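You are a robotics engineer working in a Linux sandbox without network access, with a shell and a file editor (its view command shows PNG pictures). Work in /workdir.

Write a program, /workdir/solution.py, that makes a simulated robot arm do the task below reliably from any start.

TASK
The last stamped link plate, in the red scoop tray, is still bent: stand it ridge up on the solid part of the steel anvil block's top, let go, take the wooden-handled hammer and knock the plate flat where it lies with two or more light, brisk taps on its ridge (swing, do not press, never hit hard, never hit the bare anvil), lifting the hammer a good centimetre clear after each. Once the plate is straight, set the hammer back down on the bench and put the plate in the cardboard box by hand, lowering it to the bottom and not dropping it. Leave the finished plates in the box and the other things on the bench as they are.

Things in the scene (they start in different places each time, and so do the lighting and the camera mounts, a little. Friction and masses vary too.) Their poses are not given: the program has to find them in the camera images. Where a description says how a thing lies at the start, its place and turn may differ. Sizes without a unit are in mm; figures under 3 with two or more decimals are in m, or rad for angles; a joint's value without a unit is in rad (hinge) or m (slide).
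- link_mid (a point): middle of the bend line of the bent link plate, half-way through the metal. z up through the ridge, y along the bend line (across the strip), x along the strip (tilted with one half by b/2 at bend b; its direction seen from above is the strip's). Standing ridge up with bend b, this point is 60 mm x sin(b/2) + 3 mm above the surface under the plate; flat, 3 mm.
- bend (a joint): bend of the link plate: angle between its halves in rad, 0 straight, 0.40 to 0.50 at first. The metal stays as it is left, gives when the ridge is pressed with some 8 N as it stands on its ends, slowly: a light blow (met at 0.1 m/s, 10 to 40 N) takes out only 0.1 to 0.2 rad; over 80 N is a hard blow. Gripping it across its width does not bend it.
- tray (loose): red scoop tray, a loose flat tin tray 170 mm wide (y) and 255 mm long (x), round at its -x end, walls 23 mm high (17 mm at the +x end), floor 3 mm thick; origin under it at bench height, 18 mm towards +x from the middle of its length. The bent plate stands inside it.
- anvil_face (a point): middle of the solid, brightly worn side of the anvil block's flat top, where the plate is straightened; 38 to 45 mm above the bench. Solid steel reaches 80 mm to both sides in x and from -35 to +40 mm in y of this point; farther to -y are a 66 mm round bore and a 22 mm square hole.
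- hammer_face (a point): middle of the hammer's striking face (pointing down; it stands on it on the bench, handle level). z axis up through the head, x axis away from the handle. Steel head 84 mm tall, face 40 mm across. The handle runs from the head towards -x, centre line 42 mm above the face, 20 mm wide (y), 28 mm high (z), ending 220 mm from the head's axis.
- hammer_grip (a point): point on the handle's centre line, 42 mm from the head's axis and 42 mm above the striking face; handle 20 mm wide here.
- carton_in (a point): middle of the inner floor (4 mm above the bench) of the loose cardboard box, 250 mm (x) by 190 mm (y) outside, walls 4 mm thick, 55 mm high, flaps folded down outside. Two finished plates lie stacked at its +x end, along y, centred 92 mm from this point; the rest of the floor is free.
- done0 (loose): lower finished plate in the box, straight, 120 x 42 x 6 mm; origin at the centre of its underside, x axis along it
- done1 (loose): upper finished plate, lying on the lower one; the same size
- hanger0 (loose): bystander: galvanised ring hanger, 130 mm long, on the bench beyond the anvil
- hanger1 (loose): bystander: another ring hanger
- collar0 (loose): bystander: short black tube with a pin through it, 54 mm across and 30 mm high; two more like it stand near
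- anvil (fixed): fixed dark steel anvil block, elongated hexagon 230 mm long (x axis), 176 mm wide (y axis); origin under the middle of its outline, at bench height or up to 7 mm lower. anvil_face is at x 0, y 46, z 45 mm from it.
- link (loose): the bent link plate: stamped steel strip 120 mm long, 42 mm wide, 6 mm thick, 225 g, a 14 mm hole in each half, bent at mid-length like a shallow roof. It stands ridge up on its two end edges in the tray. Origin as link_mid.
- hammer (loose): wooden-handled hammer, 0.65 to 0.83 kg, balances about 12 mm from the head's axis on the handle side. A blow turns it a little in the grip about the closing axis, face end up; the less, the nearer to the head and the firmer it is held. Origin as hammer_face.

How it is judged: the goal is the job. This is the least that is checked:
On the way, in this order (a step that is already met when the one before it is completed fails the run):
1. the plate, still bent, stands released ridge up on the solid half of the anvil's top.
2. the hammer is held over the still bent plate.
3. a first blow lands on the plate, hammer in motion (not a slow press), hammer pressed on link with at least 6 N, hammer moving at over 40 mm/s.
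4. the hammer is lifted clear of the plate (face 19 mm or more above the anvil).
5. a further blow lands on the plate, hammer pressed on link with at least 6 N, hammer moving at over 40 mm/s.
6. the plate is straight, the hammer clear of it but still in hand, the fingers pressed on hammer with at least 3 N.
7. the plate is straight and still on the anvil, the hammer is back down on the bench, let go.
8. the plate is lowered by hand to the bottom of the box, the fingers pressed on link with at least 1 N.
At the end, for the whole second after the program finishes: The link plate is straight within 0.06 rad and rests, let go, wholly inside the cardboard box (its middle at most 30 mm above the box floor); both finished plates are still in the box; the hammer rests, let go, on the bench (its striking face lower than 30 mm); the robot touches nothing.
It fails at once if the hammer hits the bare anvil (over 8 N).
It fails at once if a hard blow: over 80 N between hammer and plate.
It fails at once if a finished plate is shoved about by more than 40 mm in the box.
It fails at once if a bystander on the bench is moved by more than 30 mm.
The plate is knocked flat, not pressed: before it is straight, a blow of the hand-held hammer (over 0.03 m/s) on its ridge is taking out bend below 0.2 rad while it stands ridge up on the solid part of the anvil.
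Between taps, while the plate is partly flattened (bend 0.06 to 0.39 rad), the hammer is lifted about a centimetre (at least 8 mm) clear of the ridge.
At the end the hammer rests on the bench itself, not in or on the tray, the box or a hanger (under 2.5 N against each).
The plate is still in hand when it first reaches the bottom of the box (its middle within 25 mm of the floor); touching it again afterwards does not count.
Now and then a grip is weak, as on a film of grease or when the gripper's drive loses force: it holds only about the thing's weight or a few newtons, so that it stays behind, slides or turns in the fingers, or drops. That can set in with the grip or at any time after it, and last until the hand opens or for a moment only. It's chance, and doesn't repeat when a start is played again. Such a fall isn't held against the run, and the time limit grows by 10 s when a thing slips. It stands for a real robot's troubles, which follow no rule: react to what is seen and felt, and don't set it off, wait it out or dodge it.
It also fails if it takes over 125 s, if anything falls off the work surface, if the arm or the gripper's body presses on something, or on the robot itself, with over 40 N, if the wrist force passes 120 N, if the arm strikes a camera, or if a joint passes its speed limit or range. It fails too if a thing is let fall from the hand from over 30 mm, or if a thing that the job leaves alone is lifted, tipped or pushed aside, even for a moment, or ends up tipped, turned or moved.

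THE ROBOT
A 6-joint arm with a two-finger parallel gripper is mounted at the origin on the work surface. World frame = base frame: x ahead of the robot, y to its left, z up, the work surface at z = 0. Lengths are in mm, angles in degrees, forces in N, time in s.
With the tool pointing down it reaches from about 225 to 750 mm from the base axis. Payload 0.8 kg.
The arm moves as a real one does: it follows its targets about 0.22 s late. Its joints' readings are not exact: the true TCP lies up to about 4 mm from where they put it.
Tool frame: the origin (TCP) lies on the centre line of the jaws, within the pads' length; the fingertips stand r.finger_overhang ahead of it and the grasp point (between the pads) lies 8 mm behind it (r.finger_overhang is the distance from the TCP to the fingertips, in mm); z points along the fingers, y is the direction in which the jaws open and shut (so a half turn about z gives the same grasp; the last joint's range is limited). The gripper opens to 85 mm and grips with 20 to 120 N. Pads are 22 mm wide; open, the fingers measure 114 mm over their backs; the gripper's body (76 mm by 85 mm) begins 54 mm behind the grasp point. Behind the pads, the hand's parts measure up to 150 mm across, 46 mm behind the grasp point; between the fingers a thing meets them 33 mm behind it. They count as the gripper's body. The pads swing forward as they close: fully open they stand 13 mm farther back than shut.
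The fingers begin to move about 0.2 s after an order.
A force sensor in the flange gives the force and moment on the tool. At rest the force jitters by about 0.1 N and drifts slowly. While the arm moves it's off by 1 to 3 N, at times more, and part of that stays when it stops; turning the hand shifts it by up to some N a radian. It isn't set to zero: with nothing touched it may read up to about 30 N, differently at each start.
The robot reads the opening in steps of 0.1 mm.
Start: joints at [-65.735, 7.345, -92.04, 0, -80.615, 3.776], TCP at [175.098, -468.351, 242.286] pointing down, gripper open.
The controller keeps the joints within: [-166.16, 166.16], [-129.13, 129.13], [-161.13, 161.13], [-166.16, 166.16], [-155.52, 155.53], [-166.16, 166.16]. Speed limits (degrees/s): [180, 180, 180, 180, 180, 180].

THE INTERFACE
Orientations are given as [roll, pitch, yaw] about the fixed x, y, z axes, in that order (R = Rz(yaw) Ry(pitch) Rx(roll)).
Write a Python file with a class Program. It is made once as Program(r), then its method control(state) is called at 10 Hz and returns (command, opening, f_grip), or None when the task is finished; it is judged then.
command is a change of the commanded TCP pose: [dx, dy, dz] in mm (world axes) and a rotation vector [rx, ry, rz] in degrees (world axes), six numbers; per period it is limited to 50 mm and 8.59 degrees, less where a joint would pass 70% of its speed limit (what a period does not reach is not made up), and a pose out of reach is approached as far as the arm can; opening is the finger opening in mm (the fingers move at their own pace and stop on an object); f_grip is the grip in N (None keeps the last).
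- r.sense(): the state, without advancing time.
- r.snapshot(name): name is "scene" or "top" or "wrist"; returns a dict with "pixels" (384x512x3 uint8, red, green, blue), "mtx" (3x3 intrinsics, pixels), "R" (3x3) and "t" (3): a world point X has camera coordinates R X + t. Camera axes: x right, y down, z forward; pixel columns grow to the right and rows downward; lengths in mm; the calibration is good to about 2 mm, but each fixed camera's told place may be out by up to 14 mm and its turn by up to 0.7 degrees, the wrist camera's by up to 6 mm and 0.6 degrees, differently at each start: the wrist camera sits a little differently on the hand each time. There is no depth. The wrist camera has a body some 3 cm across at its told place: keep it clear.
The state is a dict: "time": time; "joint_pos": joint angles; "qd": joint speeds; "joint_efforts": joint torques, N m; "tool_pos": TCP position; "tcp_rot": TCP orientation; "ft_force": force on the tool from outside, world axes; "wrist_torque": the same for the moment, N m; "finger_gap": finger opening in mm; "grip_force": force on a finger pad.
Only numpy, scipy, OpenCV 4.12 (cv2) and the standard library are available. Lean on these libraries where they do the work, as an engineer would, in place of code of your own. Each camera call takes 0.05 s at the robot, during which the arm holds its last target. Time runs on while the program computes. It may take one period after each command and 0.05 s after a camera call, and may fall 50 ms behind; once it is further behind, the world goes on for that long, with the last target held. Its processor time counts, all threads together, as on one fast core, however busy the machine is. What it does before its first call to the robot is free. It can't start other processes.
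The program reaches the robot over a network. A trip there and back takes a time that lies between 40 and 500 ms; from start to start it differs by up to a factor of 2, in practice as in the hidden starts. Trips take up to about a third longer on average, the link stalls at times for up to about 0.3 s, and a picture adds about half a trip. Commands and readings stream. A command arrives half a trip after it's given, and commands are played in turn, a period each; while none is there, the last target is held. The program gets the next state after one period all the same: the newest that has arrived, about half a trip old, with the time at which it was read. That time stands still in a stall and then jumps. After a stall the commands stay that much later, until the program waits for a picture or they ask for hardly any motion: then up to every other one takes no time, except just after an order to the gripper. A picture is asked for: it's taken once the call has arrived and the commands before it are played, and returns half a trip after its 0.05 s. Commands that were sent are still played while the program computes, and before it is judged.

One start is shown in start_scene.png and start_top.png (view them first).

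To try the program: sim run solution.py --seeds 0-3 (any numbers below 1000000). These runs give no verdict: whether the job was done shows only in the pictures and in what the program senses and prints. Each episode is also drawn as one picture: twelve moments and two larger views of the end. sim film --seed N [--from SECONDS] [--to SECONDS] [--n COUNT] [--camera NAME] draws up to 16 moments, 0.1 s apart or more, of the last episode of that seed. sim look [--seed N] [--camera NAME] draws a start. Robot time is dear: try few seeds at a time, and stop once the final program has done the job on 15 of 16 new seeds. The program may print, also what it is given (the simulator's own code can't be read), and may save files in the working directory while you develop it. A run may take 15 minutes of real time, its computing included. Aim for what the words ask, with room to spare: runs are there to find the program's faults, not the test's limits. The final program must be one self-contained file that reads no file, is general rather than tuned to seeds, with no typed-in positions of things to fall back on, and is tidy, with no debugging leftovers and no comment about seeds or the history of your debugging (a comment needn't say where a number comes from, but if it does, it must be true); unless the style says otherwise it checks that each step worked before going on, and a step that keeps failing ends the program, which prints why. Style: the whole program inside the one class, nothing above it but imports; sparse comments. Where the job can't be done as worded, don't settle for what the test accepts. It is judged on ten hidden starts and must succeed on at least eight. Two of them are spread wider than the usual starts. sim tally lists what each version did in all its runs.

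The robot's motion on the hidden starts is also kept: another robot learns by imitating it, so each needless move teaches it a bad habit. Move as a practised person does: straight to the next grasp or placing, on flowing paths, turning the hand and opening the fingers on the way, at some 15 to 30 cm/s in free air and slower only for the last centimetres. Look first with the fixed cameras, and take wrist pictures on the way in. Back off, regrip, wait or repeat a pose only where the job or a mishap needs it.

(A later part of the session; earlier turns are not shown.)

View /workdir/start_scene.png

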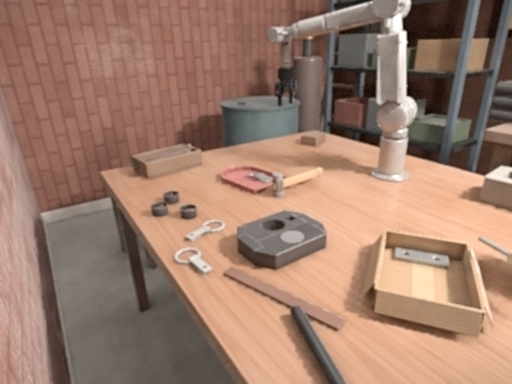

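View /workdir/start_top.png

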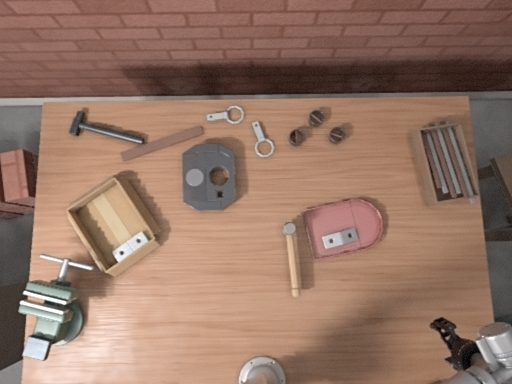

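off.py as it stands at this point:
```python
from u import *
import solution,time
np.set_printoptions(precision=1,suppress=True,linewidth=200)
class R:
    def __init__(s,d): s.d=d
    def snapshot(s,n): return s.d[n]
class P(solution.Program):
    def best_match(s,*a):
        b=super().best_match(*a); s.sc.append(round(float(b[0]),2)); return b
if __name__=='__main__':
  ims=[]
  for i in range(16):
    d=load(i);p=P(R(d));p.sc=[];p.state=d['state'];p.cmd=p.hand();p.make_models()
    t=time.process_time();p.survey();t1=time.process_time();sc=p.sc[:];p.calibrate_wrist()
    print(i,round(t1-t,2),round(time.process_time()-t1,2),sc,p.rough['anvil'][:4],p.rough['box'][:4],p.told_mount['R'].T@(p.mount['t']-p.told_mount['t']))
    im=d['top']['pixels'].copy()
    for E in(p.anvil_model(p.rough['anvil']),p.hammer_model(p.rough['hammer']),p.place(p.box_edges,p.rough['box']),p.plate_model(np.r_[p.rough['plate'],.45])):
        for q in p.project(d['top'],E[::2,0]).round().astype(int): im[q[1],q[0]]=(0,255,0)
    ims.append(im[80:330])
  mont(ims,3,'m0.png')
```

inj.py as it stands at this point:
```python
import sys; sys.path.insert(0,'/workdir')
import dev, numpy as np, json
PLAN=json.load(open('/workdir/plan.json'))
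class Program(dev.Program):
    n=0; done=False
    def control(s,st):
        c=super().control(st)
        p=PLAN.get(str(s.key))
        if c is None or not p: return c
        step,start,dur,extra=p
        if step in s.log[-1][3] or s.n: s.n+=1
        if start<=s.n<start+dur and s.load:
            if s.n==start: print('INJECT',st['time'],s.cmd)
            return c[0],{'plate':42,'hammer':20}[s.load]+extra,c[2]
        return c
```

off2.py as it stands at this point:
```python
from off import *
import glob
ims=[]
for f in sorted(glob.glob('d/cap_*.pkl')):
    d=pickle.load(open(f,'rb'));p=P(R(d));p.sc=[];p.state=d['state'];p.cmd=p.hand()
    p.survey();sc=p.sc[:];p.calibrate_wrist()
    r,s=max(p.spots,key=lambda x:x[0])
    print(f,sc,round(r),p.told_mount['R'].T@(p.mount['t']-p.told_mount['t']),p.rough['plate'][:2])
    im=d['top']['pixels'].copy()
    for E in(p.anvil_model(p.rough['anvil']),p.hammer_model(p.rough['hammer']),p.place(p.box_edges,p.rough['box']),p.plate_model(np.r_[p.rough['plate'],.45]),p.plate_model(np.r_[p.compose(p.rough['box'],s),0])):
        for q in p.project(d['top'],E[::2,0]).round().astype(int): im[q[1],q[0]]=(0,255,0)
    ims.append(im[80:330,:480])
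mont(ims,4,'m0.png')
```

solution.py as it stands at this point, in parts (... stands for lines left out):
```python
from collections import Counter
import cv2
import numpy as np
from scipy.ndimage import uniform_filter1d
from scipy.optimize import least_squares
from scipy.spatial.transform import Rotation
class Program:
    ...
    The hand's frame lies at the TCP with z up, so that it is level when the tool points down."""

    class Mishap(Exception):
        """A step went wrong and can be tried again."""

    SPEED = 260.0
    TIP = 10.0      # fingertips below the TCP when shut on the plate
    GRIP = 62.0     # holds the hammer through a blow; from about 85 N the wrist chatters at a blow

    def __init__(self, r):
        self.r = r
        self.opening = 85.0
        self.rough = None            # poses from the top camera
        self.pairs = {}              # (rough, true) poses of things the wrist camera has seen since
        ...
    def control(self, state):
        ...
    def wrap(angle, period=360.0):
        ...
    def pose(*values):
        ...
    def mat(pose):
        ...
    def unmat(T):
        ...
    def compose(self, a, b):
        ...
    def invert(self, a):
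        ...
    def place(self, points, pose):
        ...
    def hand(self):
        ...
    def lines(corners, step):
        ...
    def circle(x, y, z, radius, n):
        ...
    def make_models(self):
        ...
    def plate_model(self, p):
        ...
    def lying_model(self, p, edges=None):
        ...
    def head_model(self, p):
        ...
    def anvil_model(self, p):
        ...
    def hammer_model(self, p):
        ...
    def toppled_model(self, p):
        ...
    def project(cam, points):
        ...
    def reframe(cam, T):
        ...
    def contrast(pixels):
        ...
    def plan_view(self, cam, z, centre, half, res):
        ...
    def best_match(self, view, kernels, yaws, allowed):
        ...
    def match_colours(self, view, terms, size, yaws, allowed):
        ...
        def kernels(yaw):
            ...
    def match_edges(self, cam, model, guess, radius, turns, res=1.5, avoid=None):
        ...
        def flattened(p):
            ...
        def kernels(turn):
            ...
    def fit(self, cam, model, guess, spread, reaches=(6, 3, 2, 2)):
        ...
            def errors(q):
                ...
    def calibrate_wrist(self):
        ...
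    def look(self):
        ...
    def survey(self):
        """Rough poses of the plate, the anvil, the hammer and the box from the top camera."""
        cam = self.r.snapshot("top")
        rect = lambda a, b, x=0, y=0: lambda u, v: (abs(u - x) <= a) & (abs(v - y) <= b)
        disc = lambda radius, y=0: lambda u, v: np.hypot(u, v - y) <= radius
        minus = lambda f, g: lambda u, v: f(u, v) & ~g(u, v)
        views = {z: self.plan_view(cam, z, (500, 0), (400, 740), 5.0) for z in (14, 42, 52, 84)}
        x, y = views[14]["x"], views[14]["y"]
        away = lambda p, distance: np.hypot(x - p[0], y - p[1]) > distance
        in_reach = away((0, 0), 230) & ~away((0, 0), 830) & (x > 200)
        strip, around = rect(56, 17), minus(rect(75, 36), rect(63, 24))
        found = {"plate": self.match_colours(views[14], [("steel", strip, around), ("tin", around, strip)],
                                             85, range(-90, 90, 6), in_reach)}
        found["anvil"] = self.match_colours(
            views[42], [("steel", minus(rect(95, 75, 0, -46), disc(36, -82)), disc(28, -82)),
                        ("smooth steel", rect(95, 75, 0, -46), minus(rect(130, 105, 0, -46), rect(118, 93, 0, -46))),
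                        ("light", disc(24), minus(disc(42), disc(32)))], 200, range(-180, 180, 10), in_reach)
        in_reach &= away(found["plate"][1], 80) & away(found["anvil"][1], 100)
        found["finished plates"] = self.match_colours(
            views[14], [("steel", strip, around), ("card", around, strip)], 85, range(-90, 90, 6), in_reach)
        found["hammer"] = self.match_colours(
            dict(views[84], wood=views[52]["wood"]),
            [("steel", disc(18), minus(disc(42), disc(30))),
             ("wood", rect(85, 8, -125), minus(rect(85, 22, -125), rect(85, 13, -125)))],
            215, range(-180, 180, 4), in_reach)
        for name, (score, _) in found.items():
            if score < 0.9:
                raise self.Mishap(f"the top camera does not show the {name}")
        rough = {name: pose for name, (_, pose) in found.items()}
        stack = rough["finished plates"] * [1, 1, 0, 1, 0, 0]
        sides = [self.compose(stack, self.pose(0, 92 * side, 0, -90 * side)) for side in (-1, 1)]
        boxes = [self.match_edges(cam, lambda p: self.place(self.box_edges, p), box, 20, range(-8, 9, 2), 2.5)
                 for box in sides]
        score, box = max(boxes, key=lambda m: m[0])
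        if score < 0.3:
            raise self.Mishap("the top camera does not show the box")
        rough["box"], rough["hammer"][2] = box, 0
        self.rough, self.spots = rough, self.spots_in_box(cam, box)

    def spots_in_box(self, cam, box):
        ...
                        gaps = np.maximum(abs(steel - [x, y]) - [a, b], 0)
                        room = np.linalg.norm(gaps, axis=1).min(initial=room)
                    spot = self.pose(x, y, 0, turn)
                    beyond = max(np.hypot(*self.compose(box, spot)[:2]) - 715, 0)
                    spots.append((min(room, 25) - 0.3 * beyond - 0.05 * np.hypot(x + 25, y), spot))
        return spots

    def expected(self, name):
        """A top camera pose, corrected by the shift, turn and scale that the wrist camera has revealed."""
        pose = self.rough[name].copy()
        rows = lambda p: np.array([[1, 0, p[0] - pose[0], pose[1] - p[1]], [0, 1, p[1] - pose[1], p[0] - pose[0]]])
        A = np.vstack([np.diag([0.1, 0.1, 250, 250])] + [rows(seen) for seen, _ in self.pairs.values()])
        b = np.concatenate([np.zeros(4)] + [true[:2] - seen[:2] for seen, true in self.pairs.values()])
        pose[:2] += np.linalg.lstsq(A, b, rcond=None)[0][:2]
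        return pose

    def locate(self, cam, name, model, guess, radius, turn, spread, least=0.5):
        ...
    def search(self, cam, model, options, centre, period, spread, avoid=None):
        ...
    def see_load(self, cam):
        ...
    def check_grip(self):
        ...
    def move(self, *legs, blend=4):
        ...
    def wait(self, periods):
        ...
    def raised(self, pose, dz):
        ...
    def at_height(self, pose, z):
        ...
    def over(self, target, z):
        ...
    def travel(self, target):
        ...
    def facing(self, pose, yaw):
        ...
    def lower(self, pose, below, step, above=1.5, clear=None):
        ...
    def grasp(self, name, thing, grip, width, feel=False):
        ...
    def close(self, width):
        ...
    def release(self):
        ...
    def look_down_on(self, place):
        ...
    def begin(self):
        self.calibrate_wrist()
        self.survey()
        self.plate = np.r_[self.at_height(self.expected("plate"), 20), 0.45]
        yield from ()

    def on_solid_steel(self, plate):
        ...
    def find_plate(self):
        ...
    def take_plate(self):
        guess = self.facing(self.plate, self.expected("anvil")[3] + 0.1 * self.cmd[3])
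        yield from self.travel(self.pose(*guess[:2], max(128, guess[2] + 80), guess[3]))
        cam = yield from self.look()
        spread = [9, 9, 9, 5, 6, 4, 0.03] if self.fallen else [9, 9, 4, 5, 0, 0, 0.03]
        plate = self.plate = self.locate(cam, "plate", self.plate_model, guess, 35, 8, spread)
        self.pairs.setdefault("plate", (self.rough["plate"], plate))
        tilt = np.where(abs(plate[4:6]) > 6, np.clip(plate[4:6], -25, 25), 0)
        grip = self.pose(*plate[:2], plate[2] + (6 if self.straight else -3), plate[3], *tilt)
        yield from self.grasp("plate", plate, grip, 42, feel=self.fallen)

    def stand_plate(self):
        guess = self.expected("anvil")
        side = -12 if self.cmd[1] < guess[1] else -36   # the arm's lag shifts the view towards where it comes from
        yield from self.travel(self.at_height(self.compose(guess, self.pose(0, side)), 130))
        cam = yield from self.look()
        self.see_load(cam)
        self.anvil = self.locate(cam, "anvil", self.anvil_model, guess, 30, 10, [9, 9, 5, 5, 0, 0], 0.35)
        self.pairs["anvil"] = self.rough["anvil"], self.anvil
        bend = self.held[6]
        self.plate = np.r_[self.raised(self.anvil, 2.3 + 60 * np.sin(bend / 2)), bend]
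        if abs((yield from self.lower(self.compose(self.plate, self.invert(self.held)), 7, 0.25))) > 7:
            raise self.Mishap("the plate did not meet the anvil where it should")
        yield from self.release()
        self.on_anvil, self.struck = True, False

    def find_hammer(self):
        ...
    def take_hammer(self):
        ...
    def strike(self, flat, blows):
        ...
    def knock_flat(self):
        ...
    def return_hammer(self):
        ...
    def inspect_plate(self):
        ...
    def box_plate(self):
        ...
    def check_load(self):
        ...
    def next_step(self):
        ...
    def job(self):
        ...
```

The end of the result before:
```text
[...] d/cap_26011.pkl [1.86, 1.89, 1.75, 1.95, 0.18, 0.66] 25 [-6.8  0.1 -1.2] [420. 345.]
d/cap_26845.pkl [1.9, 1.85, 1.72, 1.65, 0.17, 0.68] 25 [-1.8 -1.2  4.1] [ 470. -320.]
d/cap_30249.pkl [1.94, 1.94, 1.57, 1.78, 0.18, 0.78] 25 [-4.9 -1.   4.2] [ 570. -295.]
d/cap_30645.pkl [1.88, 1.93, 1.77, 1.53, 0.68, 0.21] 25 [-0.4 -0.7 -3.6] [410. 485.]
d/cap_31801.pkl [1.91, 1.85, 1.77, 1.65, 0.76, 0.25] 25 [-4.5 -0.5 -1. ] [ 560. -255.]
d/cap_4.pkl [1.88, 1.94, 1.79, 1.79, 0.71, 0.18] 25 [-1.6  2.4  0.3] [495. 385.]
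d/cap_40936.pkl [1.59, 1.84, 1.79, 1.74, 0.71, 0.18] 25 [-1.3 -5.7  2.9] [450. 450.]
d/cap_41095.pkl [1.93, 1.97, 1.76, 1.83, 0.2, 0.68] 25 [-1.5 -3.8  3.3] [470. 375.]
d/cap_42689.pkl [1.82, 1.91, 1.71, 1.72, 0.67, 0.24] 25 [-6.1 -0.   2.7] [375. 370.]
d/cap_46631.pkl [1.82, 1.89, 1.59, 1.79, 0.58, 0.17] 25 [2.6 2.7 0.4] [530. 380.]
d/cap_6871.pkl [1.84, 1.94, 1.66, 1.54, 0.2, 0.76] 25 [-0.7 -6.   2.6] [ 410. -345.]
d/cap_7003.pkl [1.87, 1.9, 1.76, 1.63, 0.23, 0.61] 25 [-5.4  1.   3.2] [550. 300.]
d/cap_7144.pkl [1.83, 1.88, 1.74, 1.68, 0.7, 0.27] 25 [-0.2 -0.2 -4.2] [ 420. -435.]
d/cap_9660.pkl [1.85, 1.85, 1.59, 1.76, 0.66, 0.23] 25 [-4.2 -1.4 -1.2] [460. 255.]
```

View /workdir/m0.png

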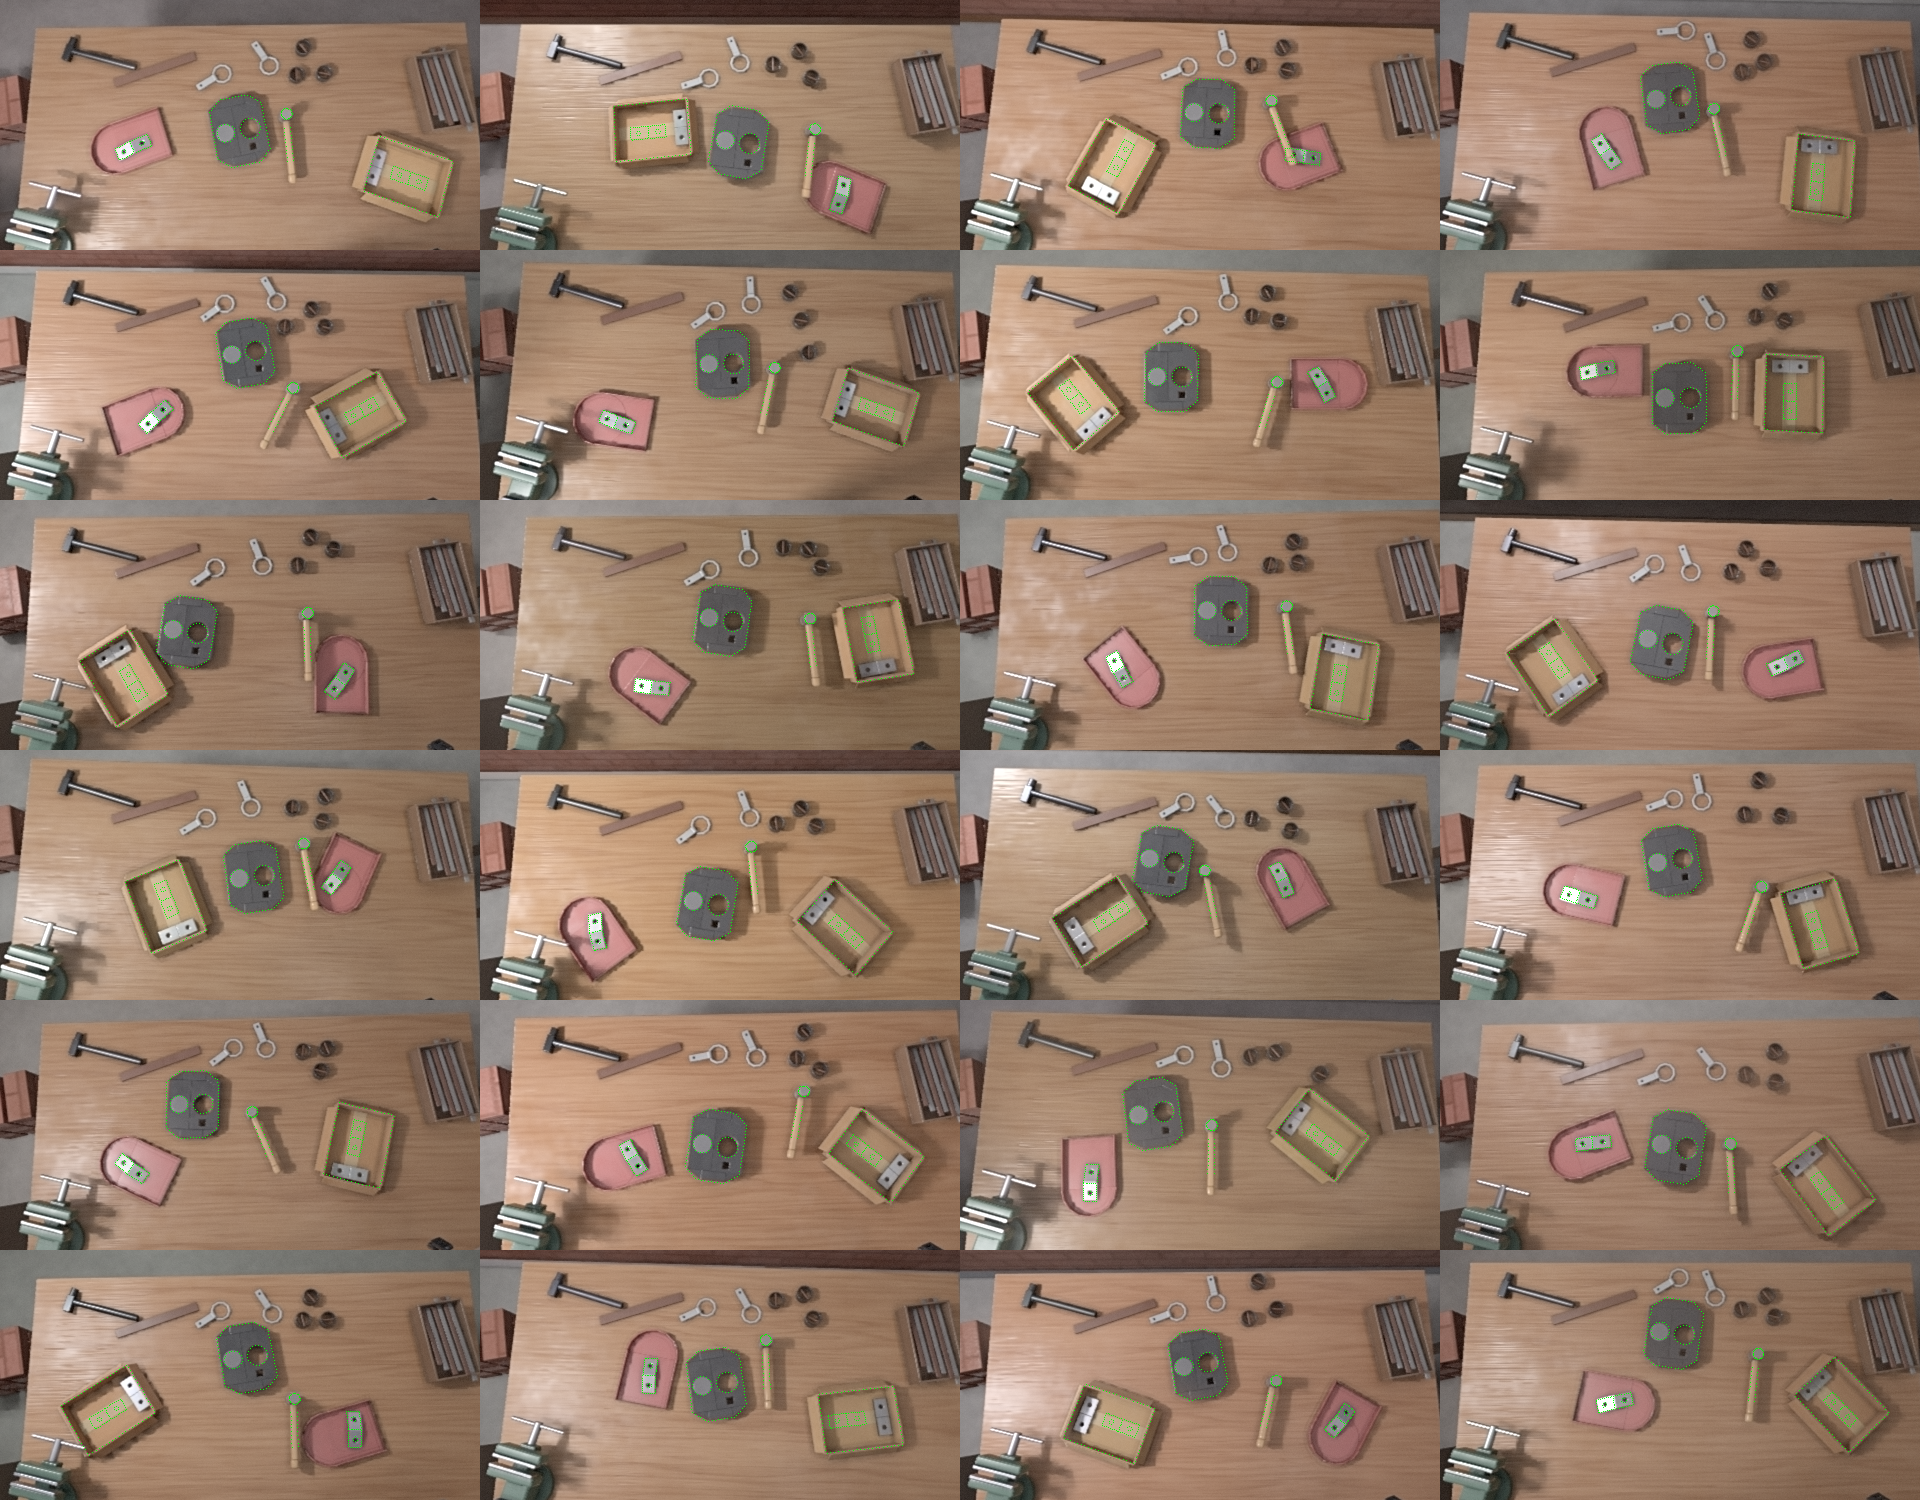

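```bash
cd /workdir; python3 - <<'E'
s=open('solution.py').read()
def rep(a,b):
    global s
    assert s.count(a)==1,a
    s=s.replace(a,b)
a=s.index('        rough["box"], rough["hammer"][2] = box, 0');b=s.index("    def expected(")
s=s[:a]+'''        rough["box"] = box
        rough["plate"] = self.fit(cam, self.plate_model, np.r_[self.at_height(rough["plate"], 19), 0.45],
                                  [5, 5, 0, 4, 0, 0, 0], (3, 2, 2))[0]
        rough["hammer"] = self.fit(cam, self.hammer_model, self.at_height(rough["hammer"], 0),
                                   [3, 3, 0, 2, 0, 0], (2, 2))[0]
        self.rough = rough
        self.map_obstacles(cam)

    def map_obstacles(self, cam):
        """The tray's outline, the hammer's handle, and other steel, which is taken to stand at hand height."""
        view = self.plan_view(cam, 20, self.rough["plate"][:2], 200, 3.0)
        _, labels, stats, _ = cv2.connectedComponentsWithStats((view["tin"] > 0.5).astype(np.uint8))
        tin = labels == 1 + stats[1:, cv2.CC_STAT_AREA].argmax()
        self.tray = cv2.convexHull(np.c_[view["x"][tin], view["y"][tin]].astype(np.float32))
        self.handle = self.place(self.lines([(0, 10, 0), (-220, 10, 0), (-220, -10, 0), (0, -10, 0)], 4)[:, 0],
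                                 self.rough["hammer"])
        pixels = cam["pixels"].copy()
        for low in (self.plate_model(self.rough["plate"]), self.anvil_model(self.rough["anvil"]),
                    self.plate_model(np.r_[self.rough["finished plates"], 0])):
            outline = cv2.convexHull(self.project(cam, low[:, 0]).round().astype(np.int32))
            for thickness in (-1, 9):
                cv2.drawContours(pixels, [outline], 0, (160, 120, 80), thickness)
        view = self.plan_view(dict(cam, pixels=pixels), 78, (500, 0), (350, 700), 4.0)
        self.overhang = np.stack([view["x"], view["y"], 0 * view["x"]], -1)[view["steel"] - view["card"] > 0.55]

    def room(self, points, pose, parts):
        """Least distance, seen from above, from obstacle points to rectangles (half sizes) centred on a pose."""
        local = abs(self.place(points, self.invert(pose))[:, None, :2])
        return np.linalg.norm(np.maximum(local - parts, 0), axis=2).min(initial=99)

    def way_out_of_tray(self):
        """Where along the plate the hand has room to grip, and how to shift the plate before it can rise."""
        plate = self.rough["plate"][:6]
        overhang = self.overhang[np.hypot(*(self.overhang - plate[:3]).T[:2]) < 180]

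        def hand_room(pose):
            return min(self.room(self.handle, pose, [(14, 54)]), self.room(overhang, pose, self.HAND), 12)
        along = max(range(-28, 29, 4), key=lambda x: hand_room(self.compose(plate, self.pose(x))) - 0.1 * abs(x))
        corners = np.array([(x, y, 0) for a, b, c in ((0, 60, 21), (along, 11, 36))
                            for x in (a - b, a + b) for y in (-c, c)])

        def plate_room(shift):
            return min(self.room(np.r_[self.handle, overhang], plate + shift, [(60, 21)]), 12)

        def merit(shift):
            wall = min(cv2.pointPolygonTest(self.tray, tuple(p[:2]), True) for p in self.place(corners, plate + shift))
            hand = hand_room(self.compose(plate + shift, self.pose(along)))
            return plate_room(shift) + hand + 2 * min(wall, 8) - 0.05 * np.linalg.norm(shift)
        shift = self.pose()
        if plate_room(shift) < 7:
            shift = max((self.pose(x, y) for x in range(-60, 61, 6) for y in range(-60, 61, 6)), key=merit)
        return (self.compose(plate, self.pose(along)) - plate) * [1, 1, 0, 0, 0, 0], shift

    def spots_in_box(self):
        """Places for the plate in the box's frame, rated by the room left to walls and overhanging steel."""
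        box, spots = self.rough["box"], []
        overhang = self.overhang[np.hypot(*(self.overhang - box[:3]).T[:2]) < 180]
        for turn, a, b in ((0, 60, 62), (90, 62, 60)):
            for x in range(-45, 0, 10):
                for y in range(-20, 21, 5):
                    spot = self.pose(x, y, 0, turn)
                    room = min(x - a + 121, 71 - x - a, 91 - abs(y) - b, 25,
                               self.room(overhang, self.compose(box, spot), self.HAND + [(60, 21)]))
                    spots.append((room - 0.05 * np.hypot(x + 25, y), spot))
        return spots

'''+s[b:]
rep('''        yield from ()
''','''        self.grip_offset, self.slide = self.way_out_of_tray()
        self.spots = self.spots_in_box()
        yield from ()
''')
rep('np.r_[self.at_height(self.expected("plate"), 20), 0.45]','self.expected("plate")')
rep('''        yield from self.grasp("plate", plate, grip, 42, feel=self.fallen)
''','''        untouched = np.hypot(*(plate - self.pairs["plate"][1])[:2]) < 8
        if untouched:
            grip += self.raised(self.grip_offset, -0.07 * np.linalg.norm(self.grip_offset))
        yield from self.grasp("plate", plate, grip, 42, feel=self.fallen)
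        if untouched and self.slide.any():
            yield from self.move((self.raised(grip, 5), 60), (self.raised(grip + self.slide, 6), 120), blend=3)
''')
rep("    GRIP = 62.0","    HAND = [(22, 75), (38, 43)]   # half sizes of the finger linkage and the gripper's body, seen from above\n    GRIP = 62.0")
open('solution.py','w').write(s)
E
cat > off2.py <<'E'
from off import *
import glob
ims=[]
for f in sorted(glob.glob('d/cap_*.pkl'))+['d/s%d.pkl'%i for i in range(16)]:
    d=pickle.load(open(f,'rb'));p=P(R(d));p.sc=[];p.state=d['state'];p.cmd=p.hand()
    t=time.process_time();list(p.begin());t=time.process_time()-t
    r,s=max(p.spots,key=lambda x:x[0])
    print(f,round(t,2),round(r),s[[0,1,3]],p.grip_offset[:2],p.slide[:2],p.rough['plate'][:4],p.rough['hammer'][:4])
    if p.grip_offset.any() or p.slide.any() or f[6:11] in('30249','30645','13748') or f=='d/s9.pkl':
        c=p.rough['plate'];im=rect(d['top'],c[0]-150,c[0]+150,c[1]-150,c[1]+150,20,.75)[:400,:400].copy()
        T=lambda q:((150-(q[:,:2]-c[:2]))/.75)[:,::-1].astype('i4')
        for q in T(np.r_[p.handle,p.overhang]): cv2.circle(im,tuple(q),1,(0,0,255))
        cv2.polylines(im,[T(p.tray[:,0])],True,(255,255,0))
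        for A,B,w,col in((60,21,c[:6],(0,255,0)),(60,21,c[:6]+p.slide,(0,255,255)),(22,75,c[:6]+p.grip_offset,(255,0,0))):
            cv2.polylines(im,[T(p.place(np.array([(A,B,0),(-A,B,0),(-A,-B,0),(A,-B,0)]),w))],True,col)
        cv2.putText(im,f,(5,15),0,.5,(255,255,255)); ims.append(im)
mont(ims,4,'m0.png')
E
python3 off2.py
```

View /workdir/m0.png

```text
d/cap_11087.pkl 1.38 25 [-25.   0.   0.] [0. 0.] [0. 0.] [524.9 418.3  19.  -64.6] [618.7 -98.2   0.    4.4]
d/cap_13748.pkl 1.35 25 [-25.   0.   0.] [0. 0.] [0. 0.] [ 376.3 -334.7   19.   -17.8] [ 584.4 -240.7    0.    -8.5]
d/cap_15863.pkl 1.57 25 [-25.   0.   0.] [0. 0.] [ -6. -36.] [ 476.6 -301.4   19.    81. ] [ 650.8 -181.     0.    20.3]
d/cap_16144.pkl 1.41 25 [-25.   0.   0.] [0. 0.] [0. 0.] [500.4 288.9  19.   37.2] [640.5 -62.7   0.   13.2]
d/cap_17067.pkl 1.42 25 [-25.   0.   0.] [0. 0.] [0. 0.] [450.7 314.3  19.  -45.3] [ 539.5 -142.9    0.   -28.9]
d/cap_19916.pkl 1.35 25 [-25.   0.   0.] [0. 0.] [0. 0.] [399.1 384.1  19.   71.3] [ 585.1 -134.1    0.   -11.1]
d/cap_21526.pkl 1.35 25 [-25.   0.   0.] [0. 0.] [0. 0.] [ 555.  -379.1   19.    27.2] [ 555.  -211.5    0.   -17.5]
d/cap_23845.pkl 1.34 25 [-25.   0.   0.] [0. 0.] [0. 0.] [593.2 347.9  19.  -79.8] [ 639.4 -119.7    0.    -3.2]
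d/cap_24333.pkl 1.33 25 [-25.   0.   0.] [0. 0.] [0. 0.] [ 383.6 -261.5   19.   -37.8] [ 599.  -147.8    0.     0.2]
d/cap_24752.pkl 1.32 25 [-25.   0.   0.] [0. 0.] [0. 0.] [370.2 304.7  19.   82.9] [ 591.2 -218.9    0.     4.9]
d/cap_26011.pkl 1.29 25 [-25.   0.   0.] [0. 0.] [0. 0.] [418.2 345.4  19.   26.6] [ 615.4 -212.9    0.     5.5]
d/cap_26845.pkl 1.26 25 [-25.   0.   0.] [0. 0.] [0. 0.] [ 470.4 -323.3   19.   -65.2] [628.7 -70.4   0.   -2. ]
d/cap_30249.pkl 1.26 25 [-25.   0.   0.] [0. 0.] [0. 0.] [ 571.6 -295.4   19.   -36.2] [ 672.3 -170.8    0.    11.3]
d/cap_30645.pkl 1.23 25 [-25.   0.   0.] [15.8  2.7] [0. 0.] [410.7 485.4  19.    9.7] [678.7 -28.6   0.    3.6]
d/cap_31801.pkl 1.24 25 [-25.   0.   0.] [0. 0.] [0. 0.] [ 559.5 -254.6   19.    23.3] [580.7   8.6   0.   11.4]
d/cap_4.pkl 1.22 25 [-25.   0.   0.] [0. 0.] [0. 0.] [493.7 384.6  19.   73.8] [ 521.1 -214.9    0.   -21.6]
d/cap_40936.pkl 1.22 25 [-25.   0.   0.] [0. 0.] [0. 0.] [449.6 449.4  19.   52.4] [621.6  33.5   0.   21.4]
d/cap_41095.pkl 1.24 25 [-25.   0.   0.] [0. 0.] [0. 0.] [469.4 374.2  19.   32.5] [ 672.6 -190.4    0.   -12.9]
d/cap_42689.pkl 1.25 25 [-25.   0.   0.] [0. 0.] [0. 0.] [377.5 369.1  19.    1. ] [565.2 -16.5   0.    0.5]
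d/cap_46631.pkl 1.23 25 [-25.   0.   0.] [0. 0.] [0. 0.] [531.1 380.5  19.  -85.4] [513.9 -70.9   0.    2.1]
d/cap_6871.pkl 1.24 25 [-25.   0.   0.] [0. 0.] [0. 0.] [ 406.4 -345.5   19.    -2.3] [ 512.2 -138.5    0.    -0.9]
d/cap_7003.pkl 1.23 25 [-25.   0.   0.] [0. 0.] [0. 0.] [550.9 300.4  19.   -1.9] [668.8 -82.4   0.    3.3]
d/cap_7144.pkl 1.25 25 [-25.   0.   0.] [0. 0.] [0. 0.] [ 422.8 -435.8   19.   -39.3] [ 549.8 -206.7    0.   -14.8]
d/cap_9660.pkl 1.27 25 [-25.   0.   0.] [0. 0.] [0. 0.] [462.7 252.   19.  -77. ] [ 610.6 -212.4    0.    -8.2]
d/s0.pkl 1.27 25 [-25.   0.   0.] [0. 0.] [0. 0.] [457.5 496.5  19.  -90.2] [576.  -93.7   0.   -2.7]
d/s1.pkl 1.25 25 [-25.   0.   0.] [0. 0.] [0. 0.] [ 485.4 -363.5   19.    42.6] [654.8   0.5   0.    3.8]
d/s2.pkl 1.26 25 [-25.   0.   0.] [0. 0.] [0. 0.] [501.5 484.1  19.  -13.5] [651.9 -81.9   0.  -14.9]
d/s3.pkl 1.29 25 [-25.   0.   0.] [0. 0.] [0. 0.] [ 531.7 -336.3   19.   -77.4] [702.5 -73.3   0.   -0.6]
d/s4.pkl 1.3 25 [-25.   0.   0.] [0. 0.] [0. 0.] [566.6 353.3  19.   62.5] [572.  -86.5   0.  -20.8]
d/s5.pkl 1.3 25 [-25.   0.   0.] [0. 0.] [0. 0.] [ 548.8 -395.    19.    26.4] [ 640.7 -155.5    0.    -1.9]
d/s6.pkl 1.27 25 [-25.   0.   0.] [0. 0.] [0. 0.] [451.5 451.1  19.    9.3] [697.5 -20.3   0.   16.8]
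d/s7.pkl 1.27 14 [-35. -15.  90.] [0. 0.] [0. 0.] [ 372.5 -419.7   19.   -58.9] [ 625.1 -156.3    0.    11. ]
d/s8.pkl 1.27 25 [-25.   0.   0.] [0. 0.] [0. 0.] [453.9 465.9  19.  -52.7] [592.2 -81.5   0.    0.2]
d/s9.pkl 1.31 25 [-25.   0.   0.] [0. 0.] [0. 0.] [ 409.1 -273.6   19.    43.2] [ 617.1 -137.4    0.     8. ]
d/s10.pkl 1.28 25 [-25.   0.   0.] [0. 0.] [0. 0.] [406.1 363.9  19.  -36. ] [ 505.7 -190.7    0.    -3.9]
d/s11.pkl 1.28 25 [-25.   0.   0.] [0. 0.] [0. 0.] [331.2 305.   19.  -88.3] [ 491.2 -182.9    0.    10.8]
d/s12.pkl 1.27 25 [-25.   0.   0.] [0. 0.] [0. 0.] [ 386.8 -251.4   19.     2.4] [ 665.5 -140.6    0.   -13.1]
d/s13.pkl 1.27 25 [-25.   0.   0.] [0. 0.] [0. 0.] [ 411.8 -431.6   19.   -80.6] [717.2 -63.8   0.   22.2]
d/s14.pkl 1.28 25 [-25.   0.   0.] [0. 0.] [0. 0.] [ 409.3 -285.6   19.    87.1] [514.3 -15.2   0.   -6. ]
d/s15.pkl 1.31 25 [-25.   0.   0.] [0. 0.] [0. 0.] [436.8 251.1  19.   28.7] [ 606.5 -218.1    0.   -27.4]
```

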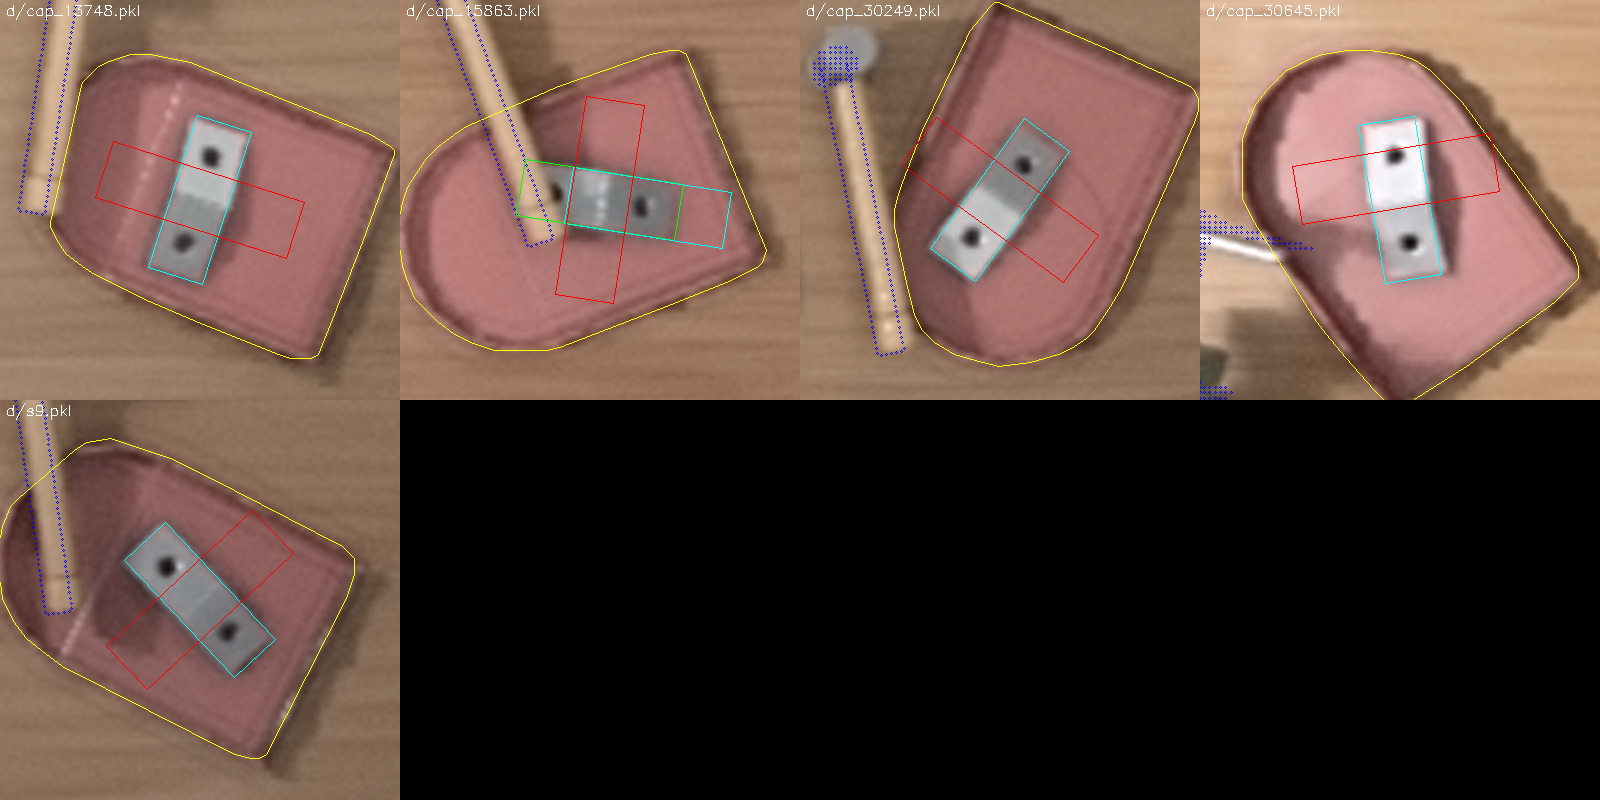

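```bash
cd /workdir; ls -tr d/cap_* | cat -n | awk '{print $1+99,$2}' | grep -E -B1 -A1 "15863|30645|16144"
```

```text
100 d/cap_42689.pkl
101 d/cap_16144.pkl
102 d/cap_24333.pkl
--
110 d/cap_17067.pkl
111 d/cap_15863.pkl
112 d/cap_24752.pkl
--
116 d/cap_46631.pkl
117 d/cap_30645.pkl
118 d/cap_11087.pkl
```

```bash
cd /workdir; sim run dev.py --seeds 111,117,101 | grep -v "fit <l"
```

```text
seed 111: ran (39.33 s, 1.56 s of it while the program computed)
  peaks (forces smoothed over 0.04 s; joint_speed as a share of its limit): {'wrist_N': 16.73, 'joint_speed': 0.35}
  printed:
    key 17067
     0.0 fit plate_model [450.56 314.38  19.   -45.22   0.     0.     0.45] q 1.00
     0.0 fit hammer_model [ 539.65 -142.88    0.    -28.78    0.      0.  ] q 0.93
     6.2 fit plate_model [447.73 328.03  20.27 -44.53   0.     0.     0.44] q 0.95
     11.0 fit plate_model [-0.82 -0.07  2.61  0.11 -0.21 -0.06  0.49] q 0.72
     11.0 fit anvil_model [658.59  73.84  43.56   9.41   0.     0.  ] q 0.57
     14.4 lower dz -0.7
     16.5 fit hammer_model [ 542.08 -132.76    1.23  -27.74    0.      0.  ] q 0.96
     20.6 fit head_model [ 41.74  -0.13 -34.42  -0.02   0.04   0.01] q 0.79
     23.7 strike [-1.4  27.09]
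     27.0 lower dz -0.4
     29.0 fit lying_model [661.61  73.69  46.56   8.92   0.     0.     0.  ] q 0.93
     36.1 lower dz -0.4
     37.4 fit plate_model [ 468.95 -378.18    8.41   27.96    0.      0.      0.  ] q 0.91
    Done: the plate is straight and lies in the box.
seed 117: ran (40.22 s, 1.59 s of it while the program computed)
  peaks (forces smoothed over 0.04 s; joint_speed as a share of its limit): {'wrist_N': 20.81, 'joint_speed': 0.28}
  printed:
    key 30645
     0.0 fit plate_model [410.77 485.41  19.     9.75   0.     0.     0.45] q 0.99
     0.0 fit hammer_model [678.79 -28.67   0.     3.56   0.     0.  ] q 0.99
     6.7 fit plate_model [414.35 473.55  23.49  10.3    0.     0.     0.51] q 0.95
     11.6 fit plate_model [-16.23  -0.25   1.82   0.07  -0.65  -0.04   0.52] q 0.72
     11.6 fit anvil_model [511.65 149.96  45.23  -9.39   0.     0.  ] q 0.66
     14.9 lower dz -0.3
     16.9 fit hammer_model [687.95 -37.92   2.11   5.43   0.     0.  ] q 0.92
     20.9 fit head_model [ 41.83   0.49 -34.91  -0.03   0.05   0.02] q 0.79
     24.1 strike [-1.49 30.94]
     27.6 lower dz -0.7
     29.6 fit lying_model [514.63 150.35  48.23  -9.02   0.     0.     0.  ] q 0.87
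     36.8 lower dz -1.4
     38.2 fit plate_model [ 408.97 -358.56    8.96  -44.09    0.      0.      0.  ] q 0.91
    Done: the plate is straight and lies in the box.
seed 101: ran (36.02 s, 1.6 s of it while the program computed)
  peaks (forces smoothed over 0.04 s; joint_speed as a share of its limit): {'wrist_N': 22.47, 'joint_speed': 0.19}
  printed:
    key 30249
     0.0 fit plate_model [ 571.47 -295.43   19.    -36.2     0.      0.      0.45] q 1.00
     0.0 fit hammer_model [ 672.25 -170.92    0.     11.27    0.      0.  ] q 1.00
     4.7 fit plate_model [ 573.5  -292.36   20.91  -35.91    0.      0.      0.45] q 0.98
     9.1 fit plate_model [ 0.87  0.01  1.71  0.14 -0.45  0.01  0.63] q 0.69
     9.1 fit anvil_model [559.34  41.07  41.84   7.89   0.     0.  ] q 0.65
     12.7 lower dz -1.9
     14.8 fit hammer_model [ 676.15 -168.82    0.7    11.2     0.      0.  ] q 0.94
     19.0 fit head_model [ 42.97   0.11 -33.15  -0.01   0.03   0.02] q 0.75
     22.0 strike [-1.42 28.36]
     24.9 lower dz 0.7
     26.9 fit lying_model [561.29  40.92  44.84   7.68   0.     0.    -0.  ] q 0.89
     32.8 lower dz 0.4
     34.1 fit plate_model [489.08 283.36   8.46  24.12   0.     0.     0.  ] q 0.84
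    Done: the plate is straight and lies in the box.
seed 101 drawn, picture: /workdir/pics/film_79_101.png
seed 111 drawn, picture: /workdir/pics/film_79_111.png
seed 117 drawn, picture: /workdir/pics/film_79_117.png
3 run
```

```bash
cd /workdir; python3 - <<'E'
s=open('solution.py').read()
a=s.index("        bend = self.held[6]\n");b=s.index('            raise self.Mishap("the plate did not meet the anvil')
s=s[:a]+'''        standing = self.raised(self.anvil, 2.3 + 60 * np.sin(self.held[6] / 2))
        self.plate = np.r_[standing, self.plate[6]]
        if abs((yield from self.lower(self.compose(standing, self.invert(self.held)), 7, 0.25))) > 7:
'''+s[b:]
open('solution.py','w').write(s)
E
sim run dev.py --seeds 110 | grep -v "fit <l"
echo '{"12718":["knock_flat",8,12,-0.12],"3196":["knock_flat",2,8,1],"15082":["strike",5,3,0.0],"8343":["box_plate",18,4,2]}' > plan.json; sim run inj.py --seeds 4,5,8,9 | grep -v -E "fit <l|  0.0 fit"
```

```text
seed 110: ran (37.86 s, 1.72 s of it while the program computed)
  peaks (forces smoothed over 0.04 s; joint_speed as a share of its limit): {'wrist_N': 17.08, 'joint_speed': 0.41}
  printed:
    key 15863
     0.0 fit plate_model [ 476.5  -301.51   19.     80.88    0.      0.      0.45] q 0.76
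     0.0 fit hammer_model [ 650.79 -181.08    0.     20.26    0.      0.  ] q 1.00
     5.0 fit plate_model [ 498.13 -299.14   21.78   81.37    0.      0.      0.54] q 0.76
     10.5 fit plate_model [1.07 0.05 1.55 0.11 0.56 0.07 0.52] q 0.72
     10.5 fit anvil_model [637.41  72.2   46.19  -2.74   0.     0.  ] q 0.63
     14.0 lower dz -1.3
     16.2 fit hammer_model [ 674.98 -180.33    1.23   20.62    0.      0.  ] q 0.94
     20.2 fit head_model [ 42.08   0.01 -33.75  -0.02   0.03   0.04] q 0.73
     23.2 strike [-1.38 27.22]
     26.3 lower dz 0.3
     28.4 fit lying_model [641.08  72.07  49.19  -2.49   0.     0.    -0.02] q 0.85
     34.6 lower dz 0.0
     35.9 fit plate_model [481.68 317.76   8.25 -26.15   0.     0.     0.  ] q 0.86
    Done: the plate is straight and lies in the box.
seed 110 drawn, picture: /workdir/pics/film_80_110.png
1 run
seed 4: ran (46.89 s, 3.61 s of it while the program computed)
  peaks (forces smoothed over 0.04 s; joint_speed as a share of its limit): {'wrist_N': 28.33, 'joint_speed': 0.22}
  printed:
    key 12718
     6.2 fit plate_model [572.27 355.63  20.02  62.73   0.     0.     0.39] q 0.84
     10.4 fit plate_model [ 0.15  0.21  0.37 -0.14  0.75  0.05  0.39] q 0.66
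     10.4 fit anvil_model [599.26 130.89  41.11  -0.03   0.     0.  ] q 0.60
     13.5 lower dz -0.5
     15.5 fit hammer_model [584.31 -93.01   1.34 -19.52   0.     0.  ] q 0.94
    knock_flat: the grip on the hammer has weakened
    INJECT 18.2833 [544.72 -78.97  85.79 -19.52  -0.     0.  ]
     18.6 fit head_model [ 45.85   4.14 -33.31  -0.     0.03   0.  ] q 0.29
     18.6 fit head_model [ 14.77  -2.92 -60.72  -0.    25.03   0.  ] q 0.46
     18.6 fit head_model [  9.02  -3.25 -55.49  -0.    30.03   0.  ] q 0.46
     18.6 fit head_model [  8.97  -3.12 -55.6   -0.    30.03   0.  ] q 0.42
     18.6 fit head_model [ 22.    -5.   -58.74  -0.    20.03   0.  ] q 0.35
    return_hammer: the hammer slipped from the fingers
     21.3 fit hammer_model [583.66 -92.67   0.6  340.42   0.     0.  ] q 0.99
     21.3 fit hammer_model [583.71 -92.66   0.7  340.44   0.     0.  ] q 1.00
     21.3 fit hammer_model [583.72 -92.64   0.57 340.44   0.     0.  ] q 1.00
     21.3 fit hammer_model [587.19 -95.04  13.23 340.25   0.     0.  ] q 0.83
     24.5 fit hammer_model [584.35 -93.33   1.85 -19.7    0.     0.  ] q 0.94
     28.3 fit head_model [ 42.46  -0.03 -34.96  -0.01   0.04   0.01] q 0.79
     31.2 strike [ 1.45 31.38]
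     32.4 strike [ 1.22 35.51]
     35.0 lower dz 2.8
     36.9 fit lying_model [601.55 130.54  44.11  -0.05   0.     0.     0.  ] q 0.90
     43.7 lower dz 0.2
     45.1 fit plate_model [ 617.63 -400.55    9.23   18.07    0.      0.      0.  ] q 0.82
    Done: the plate is straight and lies in the box.
seed 5: ran (47.11 s, 3.53 s of it while the program computed)
  peaks (forces smoothed over 0.04 s; joint_speed as a share of its limit): {'wrist_N': 16.89, 'joint_speed': 0.23}
  printed:
    key 3196
     4.6 fit plate_model [ 557.05 -396.19   20.     27.19    0.      0.      0.39] q 0.87
     10.0 fit plate_model [ 0.1  -0.11  0.64  0.24  0.34  0.08  0.38] q 0.73
     10.0 fit anvil_model [648.28 140.49  40.93   4.08   0.     0.  ] q 0.58
     13.2 lower dz -0.2
     15.5 fit hammer_model [ 646.33 -156.44    1.33   -1.      0.      0.  ] q 0.97
    INJECT 17.7917 [ 604.34 -155.71   49.97   -1.     -0.      0.  ]
    knock_flat: the grip on the hammer has weakened
     19.0 fit head_model [ 44.31  -2.06 -34.23  -0.01   0.04   0.02] q 0.27
     19.0 fit head_model [ 30.98   5.1  -35.7   -0.01  15.04   0.01] q 0.27
     19.0 fit head_model [ 23.5   -0.1  -44.99  -0.01  20.04   0.01] q 0.17
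     19.0 fit head_model [ 30.03   0.03 -46.33  -0.01  15.04   0.01] q 0.25
     19.0 fit head_model [ 17.4    0.23 -39.08  -0.01  25.04   0.01] q 0.19
    check_load: the hammer is not to be seen in the hand
    check_load: the hammer slipped from the fingers
     21.2 fit hammer_model [ 643.44 -155.84    1.7    -0.78    0.      0.  ] q 0.97
     21.2 fit hammer_model [ 643.47 -155.84    1.8    -0.78    0.      0.  ] q 0.97
     21.2 fit hammer_model [ 658.02 -164.21   65.74   -0.03    0.      0.  ] q 0.44
     21.2 fit hammer_model [ 659.64 -164.38   67.74   -0.09    0.      0.  ] q 0.43
     24.4 fit hammer_model [ 643.8  -155.91    1.85   -0.87    0.      0.  ] q 0.94
     28.8 fit head_model [ 42.09   0.15 -34.68   0.01   0.03   0.01] q 0.75
     31.9 strike [-1.58 16.77]
     35.3 lower dz -0.2
     37.6 fit lying_model [650.83 140.32  43.93   3.92   0.     0.    -0.01] q 0.88
     43.8 lower dz -0.5
     45.1 fit plate_model [455.34 319.88   8.77   2.04   0.     0.     0.  ] q 0.88
    Done: the plate is straight and lies in the box.
seed 8: ran (53.61 s, 1.83 s of it while the program computed)
  peaks (forces smoothed over 0.04 s; joint_speed as a share of its limit): {'wrist_N': 32.11, 'joint_speed': 0.37}
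  printed:
    key 15082
     6.5 fit plate_model [453.61 472.53  20.25 -53.66   0.     0.     0.41] q 0.99
     10.6 fit plate_model [ 0.22  0.26  2.88  0.01  1.21 -0.08  0.5 ] q 0.65
     10.6 fit anvil_model [462.2  259.44  42.15 -10.76   0.     0.  ] q 0.65
     13.8 lower dz -1.2
     16.3 fit hammer_model [595.94 -73.78   1.33   1.72   0.     0.  ] q 0.95
     20.5 fit head_model [ 42.53   0.38 -33.78  -0.02   0.04   0.  ] q 0.77
    INJECT 21.4917 [419.32 257.99  98.94   1.72   0.     0.  ]
    knock_flat: the grip on the hammer has weakened
     22.6 fit head_model [ 39.77  -4.19 -32.08   0.     0.     0.  ] q 0.27
     22.6 fit head_model [ 22.88  -0.59 -43.01   0.    20.     0.  ] q 0.85
     22.6 fit head_model [ 29.68  -0.55 -44.95   0.    15.     0.  ] q 0.77
     22.6 fit head_model [ 34.86   0.39 -49.05   0.    10.     0.  ] q 0.65
     22.6 fit head_model [ 29.68  -0.56 -44.97   0.    15.     0.  ] q 0.75
     25.9 lower dz 12.0
    return_hammer: the hammer did not meet the bench where it should
     26.6 fit head_model [ 34.19  -2.34 -42.7    0.    16.58   0.  ] q 0.29
     26.6 fit head_model [ 14.17  -0.25 -50.17   0.    26.58   0.  ] q 0.67
     26.6 fit head_model [ 20.33  -0.02 -53.87   0.    21.58   0.  ] q 0.83
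     26.6 fit head_model [ 14.14  -0.21 -50.27   0.    26.58   0.  ] q 0.67
     26.6 fit head_model [ 26.8    0.21 -56.69   0.    16.58   0.  ] q 0.79
     28.3 lower dz 6.5
     29.9 fit hammer_model [611.72 -74.14   2.31   1.98   0.     0.  ] q 0.88
     34.3 fit head_model [ 42.37   0.44 -35.01  -0.04   0.04   0.02] q 0.71
     37.1 strike [-1.47 28.21]
     40.7 lower dz -0.1
     43.2 fit lying_model [462.45 259.56  45.15 -10.27   0.     0.    -0.  ] q 0.91
     50.5 lower dz 0.3
     51.8 fit plate_model [ 522.79 -398.78    9.58  -20.01    0.      0.      0.  ] q 0.87
    Done: the plate is straight and lies in the box.
seed 9: ran (45.93 s, 2.05 s of it while the program computed)
  peaks (forces smoothed over 0.04 s; joint_speed as a share of its limit): {'wrist_N': 31.87, 'joint_speed': 0.31}
  printed:
    key 8343
     4.4 fit plate_model [ 402.47 -279.75   18.36   43.62    0.      0.      0.37] q 0.95
     9.4 fit plate_model [-1.07  0.12  0.78 -0.    0.71  0.08  0.34] q 0.72
     9.4 fit anvil_model [660.99  75.54  47.55   8.78   0.     0.  ] q 0.63
     12.5 lower dz -0.3
     14.6 fit hammer_model [ 609.72 -145.46    1.59    8.8     0.      0.  ] q 0.90
     18.5 fit head_model [ 41.69   0.24 -34.4   -0.02   0.04   0.02] q 0.73
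     21.5 strike [-1.44 20.68]
     24.7 lower dz -0.3
     26.8 fit lying_model [663.79  75.72  50.55   8.89   0.     0.    -0.01] q 0.90
    INJECT 30.6667 [452.83 313.99 105.18 -29.54  -0.08  -0.03]
    box_plate: the plate slipped from the fingers
     33.9 fit plate_model [451.33 315.07   8.4  148.22  -0.3    0.62   0.02] q 0.89
     33.9 fit plate_model [451.34 315.06   8.47 148.23  -0.33   0.65   0.02] q 0.89
     33.9 fit plate_model [451.33 315.07   8.4  148.22  -0.32   0.51   0.02] q 0.89
     35.7 fit plate_model [451.04 315.78   6.62 -31.79   0.97   0.54  -0.  ] q 0.88
     39.1 lower dz 1.2
     42.6 lower dz -2.8
     44.0 fit plate_model [450.24 317.17   8.11 -30.06   0.     0.     0.  ] q 0.91
    Done: the plate is straight and lies in the box.
seed 4 drawn, picture: /workdir/pics/film_84_4.png
seed 5 drawn, picture: /workdir/pics/film_84_5.png
seed 8 drawn, picture: /workdir/pics/film_84_8.png
seed 9 drawn, picture: /workdir/pics/film_84_9.png
4 run
```

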